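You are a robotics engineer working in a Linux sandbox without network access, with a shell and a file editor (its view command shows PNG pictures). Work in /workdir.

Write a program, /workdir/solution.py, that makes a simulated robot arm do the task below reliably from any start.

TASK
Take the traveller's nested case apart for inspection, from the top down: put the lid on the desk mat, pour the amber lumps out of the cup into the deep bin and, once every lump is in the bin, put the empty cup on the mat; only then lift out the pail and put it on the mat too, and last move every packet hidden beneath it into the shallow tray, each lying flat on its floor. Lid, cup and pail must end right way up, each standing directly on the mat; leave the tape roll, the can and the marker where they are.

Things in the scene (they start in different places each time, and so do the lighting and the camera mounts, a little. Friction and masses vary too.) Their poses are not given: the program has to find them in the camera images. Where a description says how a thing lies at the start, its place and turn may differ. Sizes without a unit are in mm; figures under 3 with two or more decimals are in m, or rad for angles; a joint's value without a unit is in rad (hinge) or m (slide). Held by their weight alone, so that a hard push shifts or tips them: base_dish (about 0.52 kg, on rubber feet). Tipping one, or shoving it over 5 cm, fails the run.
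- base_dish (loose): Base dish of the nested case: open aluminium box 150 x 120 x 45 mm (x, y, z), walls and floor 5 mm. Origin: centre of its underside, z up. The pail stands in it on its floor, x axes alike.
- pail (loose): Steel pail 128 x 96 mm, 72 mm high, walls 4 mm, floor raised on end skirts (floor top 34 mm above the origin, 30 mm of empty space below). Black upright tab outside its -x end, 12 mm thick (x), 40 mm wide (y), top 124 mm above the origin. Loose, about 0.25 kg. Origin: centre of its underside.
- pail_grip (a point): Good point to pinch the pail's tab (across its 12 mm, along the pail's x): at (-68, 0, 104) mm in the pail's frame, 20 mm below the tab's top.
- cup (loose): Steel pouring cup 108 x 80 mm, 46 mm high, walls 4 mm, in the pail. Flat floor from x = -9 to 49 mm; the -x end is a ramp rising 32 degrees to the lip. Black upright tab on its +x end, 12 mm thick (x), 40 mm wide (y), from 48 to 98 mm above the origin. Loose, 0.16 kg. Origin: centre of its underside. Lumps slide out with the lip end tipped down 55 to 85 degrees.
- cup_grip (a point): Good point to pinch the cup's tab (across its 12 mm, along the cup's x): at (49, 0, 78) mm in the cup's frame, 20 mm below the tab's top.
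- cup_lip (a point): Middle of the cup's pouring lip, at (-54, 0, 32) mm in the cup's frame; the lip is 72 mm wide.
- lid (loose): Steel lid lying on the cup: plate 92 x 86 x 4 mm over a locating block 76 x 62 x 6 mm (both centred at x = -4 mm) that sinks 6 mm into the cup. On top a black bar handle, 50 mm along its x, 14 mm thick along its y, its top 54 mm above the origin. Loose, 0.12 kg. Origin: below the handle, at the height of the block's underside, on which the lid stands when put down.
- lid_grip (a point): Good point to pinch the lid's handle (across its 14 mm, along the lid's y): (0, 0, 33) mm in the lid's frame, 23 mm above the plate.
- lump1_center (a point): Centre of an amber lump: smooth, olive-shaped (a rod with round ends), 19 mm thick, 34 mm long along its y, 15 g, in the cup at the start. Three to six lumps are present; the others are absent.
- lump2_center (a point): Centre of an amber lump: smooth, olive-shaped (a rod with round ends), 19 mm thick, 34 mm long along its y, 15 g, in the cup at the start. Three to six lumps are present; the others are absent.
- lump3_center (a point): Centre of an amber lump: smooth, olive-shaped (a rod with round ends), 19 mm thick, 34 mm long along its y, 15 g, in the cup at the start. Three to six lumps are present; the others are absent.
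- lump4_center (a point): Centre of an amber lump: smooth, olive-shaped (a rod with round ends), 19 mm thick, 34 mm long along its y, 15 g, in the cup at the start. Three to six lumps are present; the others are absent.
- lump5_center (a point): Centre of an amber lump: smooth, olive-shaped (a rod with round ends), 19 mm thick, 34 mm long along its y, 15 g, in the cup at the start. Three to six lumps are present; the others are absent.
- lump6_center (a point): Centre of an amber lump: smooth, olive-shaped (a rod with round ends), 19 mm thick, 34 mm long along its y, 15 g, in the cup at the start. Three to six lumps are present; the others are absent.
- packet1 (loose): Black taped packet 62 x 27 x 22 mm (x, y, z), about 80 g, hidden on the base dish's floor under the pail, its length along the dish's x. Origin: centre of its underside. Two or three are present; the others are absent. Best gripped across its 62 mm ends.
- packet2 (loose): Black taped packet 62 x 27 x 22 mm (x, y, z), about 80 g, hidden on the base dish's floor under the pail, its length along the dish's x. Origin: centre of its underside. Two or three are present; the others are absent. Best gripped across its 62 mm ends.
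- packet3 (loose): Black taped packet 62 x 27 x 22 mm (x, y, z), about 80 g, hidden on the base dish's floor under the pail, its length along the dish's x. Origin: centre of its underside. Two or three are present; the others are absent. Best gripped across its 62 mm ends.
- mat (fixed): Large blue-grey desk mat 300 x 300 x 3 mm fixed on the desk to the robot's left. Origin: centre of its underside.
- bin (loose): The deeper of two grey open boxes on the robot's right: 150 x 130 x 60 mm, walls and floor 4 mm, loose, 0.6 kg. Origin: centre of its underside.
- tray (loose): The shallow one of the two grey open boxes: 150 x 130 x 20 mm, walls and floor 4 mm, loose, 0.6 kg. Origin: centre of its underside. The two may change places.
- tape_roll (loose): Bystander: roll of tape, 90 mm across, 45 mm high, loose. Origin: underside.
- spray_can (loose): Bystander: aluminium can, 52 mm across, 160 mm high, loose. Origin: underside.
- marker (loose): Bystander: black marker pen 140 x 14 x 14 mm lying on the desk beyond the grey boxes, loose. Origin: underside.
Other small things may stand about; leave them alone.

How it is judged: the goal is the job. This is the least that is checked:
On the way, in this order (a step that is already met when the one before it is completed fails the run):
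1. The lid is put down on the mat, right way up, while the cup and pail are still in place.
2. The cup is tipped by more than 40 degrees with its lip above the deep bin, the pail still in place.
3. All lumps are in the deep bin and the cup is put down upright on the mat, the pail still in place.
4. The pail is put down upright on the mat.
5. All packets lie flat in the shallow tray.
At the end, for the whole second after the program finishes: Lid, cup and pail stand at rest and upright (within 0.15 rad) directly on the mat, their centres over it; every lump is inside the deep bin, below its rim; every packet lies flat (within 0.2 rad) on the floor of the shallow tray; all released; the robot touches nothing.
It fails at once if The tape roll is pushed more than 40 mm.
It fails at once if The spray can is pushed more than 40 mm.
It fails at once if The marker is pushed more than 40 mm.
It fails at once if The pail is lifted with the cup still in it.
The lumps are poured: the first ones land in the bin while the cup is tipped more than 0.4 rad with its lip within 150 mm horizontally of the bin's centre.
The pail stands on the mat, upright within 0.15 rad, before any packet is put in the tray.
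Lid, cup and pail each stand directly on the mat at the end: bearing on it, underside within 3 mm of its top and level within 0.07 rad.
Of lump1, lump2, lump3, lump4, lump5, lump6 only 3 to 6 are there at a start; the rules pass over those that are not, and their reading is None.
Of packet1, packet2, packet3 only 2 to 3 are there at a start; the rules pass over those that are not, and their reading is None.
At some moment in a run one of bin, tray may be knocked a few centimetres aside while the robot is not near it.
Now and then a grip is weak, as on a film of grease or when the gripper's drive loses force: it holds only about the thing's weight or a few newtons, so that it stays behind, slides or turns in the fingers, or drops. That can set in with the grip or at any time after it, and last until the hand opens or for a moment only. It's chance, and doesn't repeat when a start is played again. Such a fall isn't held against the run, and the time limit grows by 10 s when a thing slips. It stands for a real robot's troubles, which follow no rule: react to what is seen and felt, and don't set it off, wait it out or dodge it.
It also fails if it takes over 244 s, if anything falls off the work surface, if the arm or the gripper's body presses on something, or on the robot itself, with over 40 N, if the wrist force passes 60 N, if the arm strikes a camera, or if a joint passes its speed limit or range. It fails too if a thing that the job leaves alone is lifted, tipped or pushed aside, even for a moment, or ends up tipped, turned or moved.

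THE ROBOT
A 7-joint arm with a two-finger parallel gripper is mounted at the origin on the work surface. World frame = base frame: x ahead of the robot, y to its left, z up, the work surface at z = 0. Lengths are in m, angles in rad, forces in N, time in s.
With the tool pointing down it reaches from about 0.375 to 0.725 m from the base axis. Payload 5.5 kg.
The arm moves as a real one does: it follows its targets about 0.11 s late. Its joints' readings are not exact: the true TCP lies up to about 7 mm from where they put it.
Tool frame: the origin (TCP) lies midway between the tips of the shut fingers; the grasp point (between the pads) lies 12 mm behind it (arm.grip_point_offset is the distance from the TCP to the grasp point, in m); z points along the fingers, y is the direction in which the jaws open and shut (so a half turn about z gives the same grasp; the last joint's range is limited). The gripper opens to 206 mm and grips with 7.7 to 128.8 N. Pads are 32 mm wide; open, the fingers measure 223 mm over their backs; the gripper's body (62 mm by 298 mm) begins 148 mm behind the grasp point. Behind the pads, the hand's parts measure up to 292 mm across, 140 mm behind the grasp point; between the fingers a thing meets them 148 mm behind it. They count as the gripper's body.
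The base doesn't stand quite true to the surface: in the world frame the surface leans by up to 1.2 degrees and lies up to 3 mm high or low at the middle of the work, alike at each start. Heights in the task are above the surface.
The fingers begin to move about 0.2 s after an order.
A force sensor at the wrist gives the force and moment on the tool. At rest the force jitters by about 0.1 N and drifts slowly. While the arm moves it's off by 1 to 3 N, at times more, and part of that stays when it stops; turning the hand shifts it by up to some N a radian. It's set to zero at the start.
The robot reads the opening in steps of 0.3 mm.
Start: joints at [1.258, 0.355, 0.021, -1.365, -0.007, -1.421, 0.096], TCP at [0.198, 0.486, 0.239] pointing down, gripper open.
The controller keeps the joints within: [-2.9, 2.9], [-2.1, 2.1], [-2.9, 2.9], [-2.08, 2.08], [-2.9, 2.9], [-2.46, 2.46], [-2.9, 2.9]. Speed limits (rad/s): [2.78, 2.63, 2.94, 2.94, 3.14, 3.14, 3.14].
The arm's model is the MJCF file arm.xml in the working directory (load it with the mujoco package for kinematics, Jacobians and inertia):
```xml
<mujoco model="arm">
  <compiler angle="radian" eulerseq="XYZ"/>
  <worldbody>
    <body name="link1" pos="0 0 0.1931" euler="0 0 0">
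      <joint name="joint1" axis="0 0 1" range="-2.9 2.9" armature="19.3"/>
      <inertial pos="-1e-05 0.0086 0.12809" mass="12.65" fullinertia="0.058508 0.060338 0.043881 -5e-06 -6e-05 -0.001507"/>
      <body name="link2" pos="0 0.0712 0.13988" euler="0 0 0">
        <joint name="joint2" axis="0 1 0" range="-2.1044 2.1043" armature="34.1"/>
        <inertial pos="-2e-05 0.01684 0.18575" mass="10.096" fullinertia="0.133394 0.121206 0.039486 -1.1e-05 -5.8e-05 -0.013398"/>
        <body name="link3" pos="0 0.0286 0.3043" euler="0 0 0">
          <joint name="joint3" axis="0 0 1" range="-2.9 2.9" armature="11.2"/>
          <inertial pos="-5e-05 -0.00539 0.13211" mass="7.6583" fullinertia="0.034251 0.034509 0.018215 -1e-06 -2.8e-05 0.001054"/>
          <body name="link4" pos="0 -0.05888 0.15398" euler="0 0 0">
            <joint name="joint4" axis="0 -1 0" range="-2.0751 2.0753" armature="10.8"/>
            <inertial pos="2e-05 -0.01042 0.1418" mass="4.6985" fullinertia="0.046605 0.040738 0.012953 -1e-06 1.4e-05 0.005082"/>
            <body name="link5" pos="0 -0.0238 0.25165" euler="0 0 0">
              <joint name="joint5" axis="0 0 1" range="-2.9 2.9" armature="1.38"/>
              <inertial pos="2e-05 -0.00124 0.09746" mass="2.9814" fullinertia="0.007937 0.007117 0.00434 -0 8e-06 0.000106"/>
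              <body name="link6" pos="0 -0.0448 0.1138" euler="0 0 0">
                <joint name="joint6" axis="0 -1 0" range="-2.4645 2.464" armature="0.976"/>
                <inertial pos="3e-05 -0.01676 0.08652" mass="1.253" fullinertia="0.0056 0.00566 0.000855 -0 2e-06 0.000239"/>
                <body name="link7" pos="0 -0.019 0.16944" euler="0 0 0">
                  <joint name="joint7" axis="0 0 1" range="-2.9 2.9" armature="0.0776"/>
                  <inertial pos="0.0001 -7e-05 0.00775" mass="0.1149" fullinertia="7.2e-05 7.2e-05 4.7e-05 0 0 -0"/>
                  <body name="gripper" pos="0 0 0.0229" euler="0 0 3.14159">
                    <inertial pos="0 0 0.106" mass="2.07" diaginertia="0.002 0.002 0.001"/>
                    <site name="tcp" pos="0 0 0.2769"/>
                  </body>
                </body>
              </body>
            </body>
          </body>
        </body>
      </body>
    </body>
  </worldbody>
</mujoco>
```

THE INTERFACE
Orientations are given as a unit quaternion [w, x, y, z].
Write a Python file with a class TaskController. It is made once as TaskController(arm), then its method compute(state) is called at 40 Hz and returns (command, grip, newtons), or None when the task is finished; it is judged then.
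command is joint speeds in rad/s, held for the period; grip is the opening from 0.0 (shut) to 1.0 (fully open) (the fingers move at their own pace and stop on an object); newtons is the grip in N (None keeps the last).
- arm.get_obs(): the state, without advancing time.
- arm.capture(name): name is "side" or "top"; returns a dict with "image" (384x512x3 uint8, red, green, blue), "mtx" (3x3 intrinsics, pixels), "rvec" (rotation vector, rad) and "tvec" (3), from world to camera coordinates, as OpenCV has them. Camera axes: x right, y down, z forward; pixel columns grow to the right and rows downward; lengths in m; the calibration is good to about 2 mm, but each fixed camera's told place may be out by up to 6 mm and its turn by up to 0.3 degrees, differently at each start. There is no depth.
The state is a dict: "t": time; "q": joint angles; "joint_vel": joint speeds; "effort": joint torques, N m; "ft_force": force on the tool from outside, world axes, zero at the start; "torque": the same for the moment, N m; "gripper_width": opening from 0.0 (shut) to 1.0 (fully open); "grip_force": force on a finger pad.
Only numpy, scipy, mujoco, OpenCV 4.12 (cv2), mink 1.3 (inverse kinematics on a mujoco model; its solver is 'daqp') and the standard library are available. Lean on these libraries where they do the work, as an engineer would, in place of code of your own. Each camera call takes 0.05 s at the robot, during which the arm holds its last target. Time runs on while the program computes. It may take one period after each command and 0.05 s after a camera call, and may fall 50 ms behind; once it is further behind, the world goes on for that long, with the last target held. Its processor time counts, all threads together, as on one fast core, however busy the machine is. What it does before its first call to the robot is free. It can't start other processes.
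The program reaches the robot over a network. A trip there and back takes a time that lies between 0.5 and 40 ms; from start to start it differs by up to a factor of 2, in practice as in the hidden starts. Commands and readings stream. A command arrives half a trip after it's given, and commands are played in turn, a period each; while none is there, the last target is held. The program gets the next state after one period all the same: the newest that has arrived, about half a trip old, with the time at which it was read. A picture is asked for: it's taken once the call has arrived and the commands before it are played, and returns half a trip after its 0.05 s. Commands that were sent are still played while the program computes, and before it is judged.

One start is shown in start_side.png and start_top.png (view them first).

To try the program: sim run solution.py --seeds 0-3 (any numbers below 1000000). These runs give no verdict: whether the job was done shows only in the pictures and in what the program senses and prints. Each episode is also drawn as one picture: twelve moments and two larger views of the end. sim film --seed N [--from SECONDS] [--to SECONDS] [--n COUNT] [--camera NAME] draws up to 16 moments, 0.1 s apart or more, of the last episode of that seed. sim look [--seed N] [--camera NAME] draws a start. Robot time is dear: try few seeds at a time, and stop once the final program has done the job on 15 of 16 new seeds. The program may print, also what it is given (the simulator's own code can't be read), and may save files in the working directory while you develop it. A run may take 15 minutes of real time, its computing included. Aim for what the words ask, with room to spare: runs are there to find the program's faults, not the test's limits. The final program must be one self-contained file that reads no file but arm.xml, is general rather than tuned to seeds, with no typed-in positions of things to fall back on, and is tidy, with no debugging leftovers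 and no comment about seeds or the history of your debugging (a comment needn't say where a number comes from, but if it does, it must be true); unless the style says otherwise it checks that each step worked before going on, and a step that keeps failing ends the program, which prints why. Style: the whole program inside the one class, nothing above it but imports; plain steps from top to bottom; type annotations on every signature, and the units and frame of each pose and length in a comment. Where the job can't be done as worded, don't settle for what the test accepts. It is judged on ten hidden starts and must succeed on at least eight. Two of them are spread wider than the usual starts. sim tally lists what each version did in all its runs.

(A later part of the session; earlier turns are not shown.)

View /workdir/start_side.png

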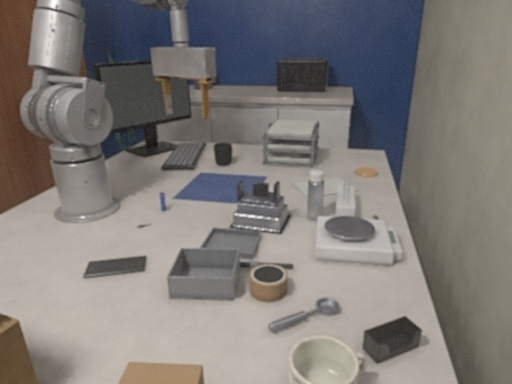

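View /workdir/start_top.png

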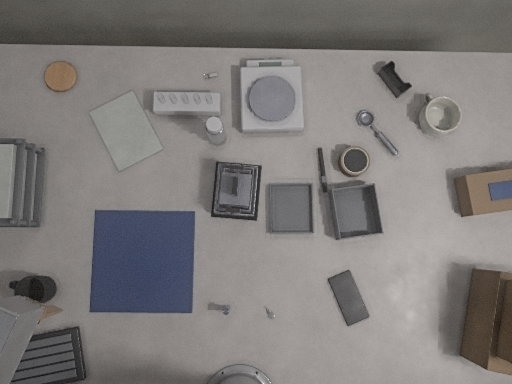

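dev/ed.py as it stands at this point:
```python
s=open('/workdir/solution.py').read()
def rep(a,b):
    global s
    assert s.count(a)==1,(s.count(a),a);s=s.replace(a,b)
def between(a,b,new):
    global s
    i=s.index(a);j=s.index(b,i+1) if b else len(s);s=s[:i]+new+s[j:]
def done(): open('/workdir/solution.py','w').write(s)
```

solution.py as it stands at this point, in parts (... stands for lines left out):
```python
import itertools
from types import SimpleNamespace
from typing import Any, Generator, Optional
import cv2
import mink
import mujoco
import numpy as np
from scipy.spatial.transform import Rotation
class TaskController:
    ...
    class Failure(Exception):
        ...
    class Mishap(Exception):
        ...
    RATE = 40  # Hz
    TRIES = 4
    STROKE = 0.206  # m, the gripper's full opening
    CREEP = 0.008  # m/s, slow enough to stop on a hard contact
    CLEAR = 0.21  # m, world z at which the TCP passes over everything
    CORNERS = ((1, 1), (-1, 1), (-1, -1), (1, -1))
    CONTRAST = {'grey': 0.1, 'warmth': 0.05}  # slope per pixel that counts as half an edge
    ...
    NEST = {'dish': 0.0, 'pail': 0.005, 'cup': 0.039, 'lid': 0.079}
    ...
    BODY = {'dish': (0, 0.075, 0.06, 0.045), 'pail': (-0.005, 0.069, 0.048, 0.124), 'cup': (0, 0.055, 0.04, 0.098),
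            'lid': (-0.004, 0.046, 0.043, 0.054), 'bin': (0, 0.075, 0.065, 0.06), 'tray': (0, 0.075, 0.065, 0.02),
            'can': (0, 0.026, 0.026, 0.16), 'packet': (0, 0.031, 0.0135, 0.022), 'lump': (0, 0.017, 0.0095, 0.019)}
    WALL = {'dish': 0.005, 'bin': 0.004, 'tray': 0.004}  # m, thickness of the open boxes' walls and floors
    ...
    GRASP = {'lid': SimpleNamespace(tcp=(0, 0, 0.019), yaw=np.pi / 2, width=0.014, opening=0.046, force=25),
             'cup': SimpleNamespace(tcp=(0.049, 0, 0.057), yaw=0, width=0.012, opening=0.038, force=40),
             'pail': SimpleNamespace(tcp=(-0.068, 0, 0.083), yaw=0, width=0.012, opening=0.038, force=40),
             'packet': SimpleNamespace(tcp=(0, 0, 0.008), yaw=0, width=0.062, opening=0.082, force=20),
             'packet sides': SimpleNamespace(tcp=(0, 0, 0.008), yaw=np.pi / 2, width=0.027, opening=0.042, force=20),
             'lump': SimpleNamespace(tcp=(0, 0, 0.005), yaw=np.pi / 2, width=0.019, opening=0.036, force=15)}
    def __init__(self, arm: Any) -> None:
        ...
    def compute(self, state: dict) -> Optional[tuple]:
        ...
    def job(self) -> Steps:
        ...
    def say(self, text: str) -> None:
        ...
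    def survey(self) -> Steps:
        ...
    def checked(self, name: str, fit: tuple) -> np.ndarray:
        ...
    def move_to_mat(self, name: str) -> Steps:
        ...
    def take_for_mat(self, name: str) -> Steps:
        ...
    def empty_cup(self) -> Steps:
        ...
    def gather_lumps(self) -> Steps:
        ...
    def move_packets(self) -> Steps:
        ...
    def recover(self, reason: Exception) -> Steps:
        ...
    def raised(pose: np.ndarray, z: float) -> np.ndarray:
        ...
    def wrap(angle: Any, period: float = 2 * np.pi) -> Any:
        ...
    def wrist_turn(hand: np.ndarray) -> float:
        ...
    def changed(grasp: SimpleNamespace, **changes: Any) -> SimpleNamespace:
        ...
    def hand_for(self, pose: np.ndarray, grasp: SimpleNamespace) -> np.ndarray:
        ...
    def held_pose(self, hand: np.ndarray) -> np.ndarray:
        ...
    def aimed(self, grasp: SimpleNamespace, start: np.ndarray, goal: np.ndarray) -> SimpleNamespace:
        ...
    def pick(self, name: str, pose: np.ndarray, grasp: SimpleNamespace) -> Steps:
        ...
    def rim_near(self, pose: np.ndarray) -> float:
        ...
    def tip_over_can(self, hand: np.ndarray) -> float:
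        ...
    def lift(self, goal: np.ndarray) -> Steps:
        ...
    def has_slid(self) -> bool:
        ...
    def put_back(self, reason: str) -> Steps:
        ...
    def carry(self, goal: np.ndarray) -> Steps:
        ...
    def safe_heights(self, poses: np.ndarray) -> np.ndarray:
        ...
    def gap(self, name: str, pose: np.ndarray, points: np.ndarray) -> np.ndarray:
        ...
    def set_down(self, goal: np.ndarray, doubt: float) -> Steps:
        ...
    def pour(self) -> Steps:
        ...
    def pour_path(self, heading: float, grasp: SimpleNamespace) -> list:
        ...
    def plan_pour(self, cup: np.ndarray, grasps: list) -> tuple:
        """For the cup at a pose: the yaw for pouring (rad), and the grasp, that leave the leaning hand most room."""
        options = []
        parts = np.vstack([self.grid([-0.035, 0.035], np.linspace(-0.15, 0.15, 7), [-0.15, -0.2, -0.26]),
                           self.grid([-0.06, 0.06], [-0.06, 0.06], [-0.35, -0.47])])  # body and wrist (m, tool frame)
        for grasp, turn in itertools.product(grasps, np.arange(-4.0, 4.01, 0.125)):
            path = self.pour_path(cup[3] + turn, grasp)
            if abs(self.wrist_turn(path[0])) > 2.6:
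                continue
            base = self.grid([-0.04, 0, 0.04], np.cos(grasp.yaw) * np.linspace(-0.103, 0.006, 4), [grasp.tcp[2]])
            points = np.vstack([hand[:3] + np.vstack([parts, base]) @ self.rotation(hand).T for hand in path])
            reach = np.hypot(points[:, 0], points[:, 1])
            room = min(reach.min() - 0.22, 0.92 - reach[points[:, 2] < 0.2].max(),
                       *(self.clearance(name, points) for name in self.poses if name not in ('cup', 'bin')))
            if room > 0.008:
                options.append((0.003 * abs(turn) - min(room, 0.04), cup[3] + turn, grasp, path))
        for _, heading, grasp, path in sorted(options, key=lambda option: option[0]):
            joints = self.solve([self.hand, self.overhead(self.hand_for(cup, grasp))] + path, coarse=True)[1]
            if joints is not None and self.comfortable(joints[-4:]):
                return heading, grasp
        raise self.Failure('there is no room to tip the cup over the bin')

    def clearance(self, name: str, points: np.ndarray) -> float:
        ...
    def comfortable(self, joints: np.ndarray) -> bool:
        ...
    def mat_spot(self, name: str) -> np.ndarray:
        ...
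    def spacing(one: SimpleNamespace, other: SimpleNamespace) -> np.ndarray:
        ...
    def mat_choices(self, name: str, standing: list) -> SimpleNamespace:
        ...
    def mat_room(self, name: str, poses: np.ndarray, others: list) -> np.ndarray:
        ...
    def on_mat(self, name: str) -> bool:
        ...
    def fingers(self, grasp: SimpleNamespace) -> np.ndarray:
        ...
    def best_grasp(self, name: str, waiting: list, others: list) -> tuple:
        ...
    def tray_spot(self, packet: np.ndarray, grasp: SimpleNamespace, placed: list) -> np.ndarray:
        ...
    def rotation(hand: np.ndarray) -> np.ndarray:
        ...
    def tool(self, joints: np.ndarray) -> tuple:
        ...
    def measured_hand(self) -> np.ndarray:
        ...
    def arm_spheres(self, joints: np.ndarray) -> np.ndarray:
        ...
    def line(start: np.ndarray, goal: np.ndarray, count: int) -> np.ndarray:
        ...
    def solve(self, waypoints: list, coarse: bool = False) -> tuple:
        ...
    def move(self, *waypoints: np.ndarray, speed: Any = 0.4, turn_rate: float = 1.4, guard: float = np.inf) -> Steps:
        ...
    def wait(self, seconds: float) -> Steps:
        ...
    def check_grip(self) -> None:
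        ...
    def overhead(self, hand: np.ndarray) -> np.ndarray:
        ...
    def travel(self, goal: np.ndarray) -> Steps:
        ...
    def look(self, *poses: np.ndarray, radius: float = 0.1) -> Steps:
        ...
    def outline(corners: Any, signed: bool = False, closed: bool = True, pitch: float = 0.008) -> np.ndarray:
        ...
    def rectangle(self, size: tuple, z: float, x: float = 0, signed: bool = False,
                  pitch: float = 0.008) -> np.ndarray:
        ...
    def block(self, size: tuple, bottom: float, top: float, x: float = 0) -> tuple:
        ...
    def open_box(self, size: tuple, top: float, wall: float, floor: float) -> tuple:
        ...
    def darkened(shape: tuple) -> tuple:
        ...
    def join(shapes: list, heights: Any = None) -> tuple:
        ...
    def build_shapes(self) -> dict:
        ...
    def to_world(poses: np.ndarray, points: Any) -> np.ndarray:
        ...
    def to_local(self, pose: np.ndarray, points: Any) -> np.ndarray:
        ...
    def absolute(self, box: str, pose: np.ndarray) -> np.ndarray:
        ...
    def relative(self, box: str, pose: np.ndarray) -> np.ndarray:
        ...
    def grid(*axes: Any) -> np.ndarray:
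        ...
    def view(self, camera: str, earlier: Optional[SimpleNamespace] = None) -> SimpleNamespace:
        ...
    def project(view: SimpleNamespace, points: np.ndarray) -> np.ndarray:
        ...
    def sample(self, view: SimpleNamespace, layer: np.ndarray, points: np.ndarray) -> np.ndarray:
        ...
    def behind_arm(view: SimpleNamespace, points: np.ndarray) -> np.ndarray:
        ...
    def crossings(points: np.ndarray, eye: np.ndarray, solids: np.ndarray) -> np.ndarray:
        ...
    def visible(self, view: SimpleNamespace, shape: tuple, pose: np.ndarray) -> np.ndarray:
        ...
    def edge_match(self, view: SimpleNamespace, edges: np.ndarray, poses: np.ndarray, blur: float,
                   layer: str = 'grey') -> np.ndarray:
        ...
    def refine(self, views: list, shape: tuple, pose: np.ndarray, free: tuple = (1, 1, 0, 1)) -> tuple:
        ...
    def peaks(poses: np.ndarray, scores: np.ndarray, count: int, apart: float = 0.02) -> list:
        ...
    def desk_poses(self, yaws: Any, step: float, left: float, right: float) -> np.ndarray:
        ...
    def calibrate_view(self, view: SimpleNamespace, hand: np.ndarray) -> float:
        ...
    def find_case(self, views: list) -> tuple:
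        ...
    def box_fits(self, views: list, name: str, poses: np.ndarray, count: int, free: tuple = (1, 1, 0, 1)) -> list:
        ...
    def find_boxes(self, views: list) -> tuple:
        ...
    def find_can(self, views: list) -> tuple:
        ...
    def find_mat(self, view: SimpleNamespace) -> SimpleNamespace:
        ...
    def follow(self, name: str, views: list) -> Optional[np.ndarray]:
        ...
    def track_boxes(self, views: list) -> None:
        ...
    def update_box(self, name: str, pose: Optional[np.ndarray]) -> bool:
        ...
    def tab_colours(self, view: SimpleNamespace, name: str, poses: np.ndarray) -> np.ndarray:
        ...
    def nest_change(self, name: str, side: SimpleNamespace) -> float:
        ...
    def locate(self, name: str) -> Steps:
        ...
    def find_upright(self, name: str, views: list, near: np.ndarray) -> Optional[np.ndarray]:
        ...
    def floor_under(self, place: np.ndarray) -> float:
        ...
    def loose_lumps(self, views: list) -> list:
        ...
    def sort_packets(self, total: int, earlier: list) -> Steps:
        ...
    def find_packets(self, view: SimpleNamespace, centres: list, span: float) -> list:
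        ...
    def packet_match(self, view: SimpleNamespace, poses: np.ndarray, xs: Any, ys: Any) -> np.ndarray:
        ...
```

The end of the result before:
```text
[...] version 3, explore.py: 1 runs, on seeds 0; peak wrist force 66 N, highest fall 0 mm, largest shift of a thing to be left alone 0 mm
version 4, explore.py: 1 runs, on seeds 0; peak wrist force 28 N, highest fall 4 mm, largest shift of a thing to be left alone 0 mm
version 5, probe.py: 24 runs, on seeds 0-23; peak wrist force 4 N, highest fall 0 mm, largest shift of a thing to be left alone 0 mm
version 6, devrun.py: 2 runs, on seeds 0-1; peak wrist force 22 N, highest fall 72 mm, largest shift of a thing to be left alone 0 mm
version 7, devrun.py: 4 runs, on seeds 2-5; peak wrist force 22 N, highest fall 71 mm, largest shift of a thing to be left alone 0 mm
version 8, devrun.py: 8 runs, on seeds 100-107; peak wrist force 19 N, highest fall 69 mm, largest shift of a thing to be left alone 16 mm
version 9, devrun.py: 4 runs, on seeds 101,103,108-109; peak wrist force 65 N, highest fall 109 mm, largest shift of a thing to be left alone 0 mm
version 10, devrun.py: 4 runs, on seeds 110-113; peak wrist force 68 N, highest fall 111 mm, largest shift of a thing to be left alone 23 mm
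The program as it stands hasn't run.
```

```bash
cd /workdir/dev && python - <<'P'
from ed import *
rep("""            reach = np.hypot(points[:, 0], points[:, 1])
            room = min(reach.min() - 0.22, 0.92 - reach[points[:, 2] < 0.2].max(),
""","""            reach, low = np.hypot(points[:, 0], points[:, 1]), points[:, 2] < 0.2  # low parts stay over the work
            room = min(reach.min() - 0.22, 0.92 - reach[low].max(), 0.64 - np.abs(points[low, 1]).max(),
""")
done()
P
cd /workdir; time python dev/t14.py | tail -8; cat /tmp/o.txt | head -40; ls pics data | head -80; sed -n 880,912p solution.py
```

```text
0.37 [ 0.1 -0.   0. ] 0.008 1.18 0.28 [-0.07  0.45 -0.39 -2.03  0.26 -0.72 -0.6 ]
0.39 [ 0. -0.  0.] 0.007 1.13 0.22 [-0.21  0.42 -0.22 -2.03  0.14 -0.71 -0.49]
0.41 [ 0. -0.  0.] 0.004 1.09 0.17 [-0.34  0.4  -0.06 -2.03  0.04 -0.72 -0.39]
0.75 [ 0. -0.  0.] 0.0 1.6 0.14 [-0.44  1.03  0.   -0.78 -0.   -1.33 -0.41]
0.77 [ 0. -0.  0.] 0.0 1.6 0.15 [-0.44  1.1   0.   -0.64 -0.   -1.41 -0.41]
0.79 [ 0. -0.  0.] 0.0 1.6 0.25 [-0.44  1.18  0.   -0.46 -0.   -1.5  -0.41]
0.81 cannot reach [ 0.711 -0.388  0.08  -1.6    0.     0.   ]
0 346
seed 110: stopped at 84.12 s: the force at the wrist passed 60 N (84.12 s, 5.31 s of it while the program computed)
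  peaks (forces smoothed over 0.04 s; joint_speed as a share of its limit): {'wrist_N': 67.73, 'joint_speed': 0.51}
  printed:
    ID 1799220440.2330
      11.8 s  the lid slipped out; looking again
      33.2 s  the lid stands on the mat
    INJECT cup 41.6 [ 0.591 -0.072  0.15   0.397]
      42.2 s  the cup slipped out; looking again
      46.6 s  the tray has been knocked 23 mm aside
      46.6 s  1 spilled
      50.0 s  the fingers met something on the way to the lump; looking again
      53.9 s  1 spilled
      57.0 s  the fingers met something on the way to the lump; looking again
      60.9 s  1 spilled
      64.0 s  the fingers met something on the way to the lump; looking again
      68.0 s  1 spilled
      71.1 s  the fingers met something on the way to the lump; looking again
      75.0 s  1 spilled
      78.2 s  the fingers met something on the way to the lump; looking again
      82.1 s  2 spilled
seed 111: ran (38.78 s, 3.76 s of it while the program computed)
  peaks (forces smoothed over 0.04 s; joint_speed as a share of its limit): {'wrist_N': 7.74, 'joint_speed': 0.51}
  printed:
    ID 1799220440.6832
      23.4 s  the lid stands on the mat
    INJECT cup 31.7 [ 0.509 -0.147  0.152 -0.115]
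      32.2 s  the cup slipped out; looking again
      37.0 s  the bin has been knocked 71 mm aside
      37.0 s  2 spilled
    Stopped at 37.0 s: cannot reach [ 0.77  -0.408  0.052 -2.769  0.     0.   ]
seed 112: ran (111.17 s, 5.58 s of it while the program computed)
  peaks (forces smoothed over 0.04 s; joint_speed as a share of its limit): {'wrist_N': 59.77, 'joint_speed': 0.51}
  printed:
    ID 1799220440.1726
      22.6 s  the lid stands on the mat
    INJECT cup 31.8 [ 0.545 -0.125  0.147  0.212]
      32.4 s  the cup slipped out; looking again
      36.9 s  2 spilled
      53.8 s  the bin has been knocked 53 mm aside
      53.8 s  1 spilled
data:
cal0.pkl
cal1.pkl
cal10.pkl
cal11.pkl
cal12.pkl
cal13.pkl
cal14.pkl
cal15.pkl
cal16.pkl
cal17.pkl
cal18.pkl
cal19.pkl
cal2.pkl
cal20.pkl
cal21.pkl
cal22.pkl
cal23.pkl
cal3.pkl
cal4.pkl
cal5.pkl
cal6.pkl
cal7.pkl
cal8.pkl
cal9.pkl
ex.pkl
ex_1799216742.pkl
run0.pkl
run1.pkl
run100.pkl
run101.pkl
run102.pkl
run103.pkl
run104.pkl
run106.pkl
run107.pkl
run108.pkl
run109.pkl
run110.pkl
run111.pkl
run112.pkl
run113.pkl
run2.pkl
run3.pkl
run4.pkl
run5.pkl

pics:
film_25_0.png
film_26_0.png
film_27_0.png
film_51_0.png
film_51_1.png
film_51_10.png
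film_51_11.png
film_51_12.png
film_51_13.png
film_51_14.png
film_51_15.png
film_51_16.png
film_51_17.png
film_51_18.png
film_51_19.png
film_51_2.png
film_51_20.png
film_51_21.png
film_51_22.png
film_51_23.png
film_51_3.png
film_51_4.png
film_51_5.png
film_51_6.png
film_51_7.png
film_51_8.png
film_51_9.png
film_53_0.png
film_53_1.png
film_57_2.png
film_57_3.png
film_57_4.png
        shifts = self.grid(*[np.arange(-0.022, 0.0221, 0.0005)] * 2) @ view.turn[:2]
        poses = np.column_stack([hand[:3] + shifts, np.zeros(len(shifts))])
        scores = self.edge_match(view, edges, poses, 0.8, 'warmth')
        scores += 0.7 * self.edge_match(view, edges * [1, 1, 1, 1, 1, 1, 0], poses, 0.7)
        self.camera_shift[view.name] += shifts[scores.argmax()]
        return scores.max() / len(edges)

    def find_case(self, views: list) -> tuple:
        """Pose and score of the closed case, first found by the outline of its black rubber base."""
        poses = self.desk_poses(np.arange(-1.57, 1.57, 0.12), 0.01, 0.35, -0.35)
        scores = self.edge_match(views[0], self.rectangle((170, 140), 1, signed=True, pitch=0.024), poses, 1.4)
        starts = [pose + [0, 0, 0, turn] for pose in self.peaks(poses, scores, 5) for turn in (0, np.pi)]
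        fits = [self.refine(views, self.shapes['case'], pose, (1, 1, 1, 1)) for pose in starts]
        return self.refine(views, self.shapes['case'], max(fits, key=lambda fit: fit[1])[0], (1, 1, 1, 1))

    def box_fits(self, views: list, name: str, poses: np.ndarray, count: int, free: tuple = (1, 1, 0, 1)) -> list:
        """Fits (pose, score) of the bin or the tray, started from the poses at which its rim shows best."""
        rim = self.rectangle((150, 130), self.BODY[name][3] * 1000, signed=True, pitch=0.024)
        scores = sum(self.edge_match(view, rim * [1, 1, 1, 1, 1, 1, view.name == 'top'], poses, 1.4) for view in views)
        return [self.refine(views, self.shapes[name], pose, free) for pose in self.peaks(poses, scores, count)]

    def find_boxes(self, views: list) -> tuple:
        """The best pair of fits of the bin and the tray that overlap neither each other nor the case."""
        poses = self.desk_poses(np.arange(-1.57, 1.57, 0.12), 0.01, 0.1, -0.7)
        poses = poses[self.gap('dish', self.poses['dish'], poses[:, :3]) > 0.055]
        bins, trays = (self.box_fits(views, name, poses, 10, (1, 1, 1, 1)) for name in ('bin', 'tray'))
        pairs = [(a, b) for a in bins for b in trays if np.linalg.norm((a[0] - b[0])[:2]) > 0.11]
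        if not pairs:
            raise self.Failure('cannot find both grey boxes')
        return max(pairs, key=lambda pair: pair[0][1] + pair[1][1])

    def find_can(self, views: list) -> tuple:
        """Pose and score of the can, from its round cap seen from above and its flanks seen from the side."""

real	1m13.881s
user	1m14.399s
sys	0m0.098s
```

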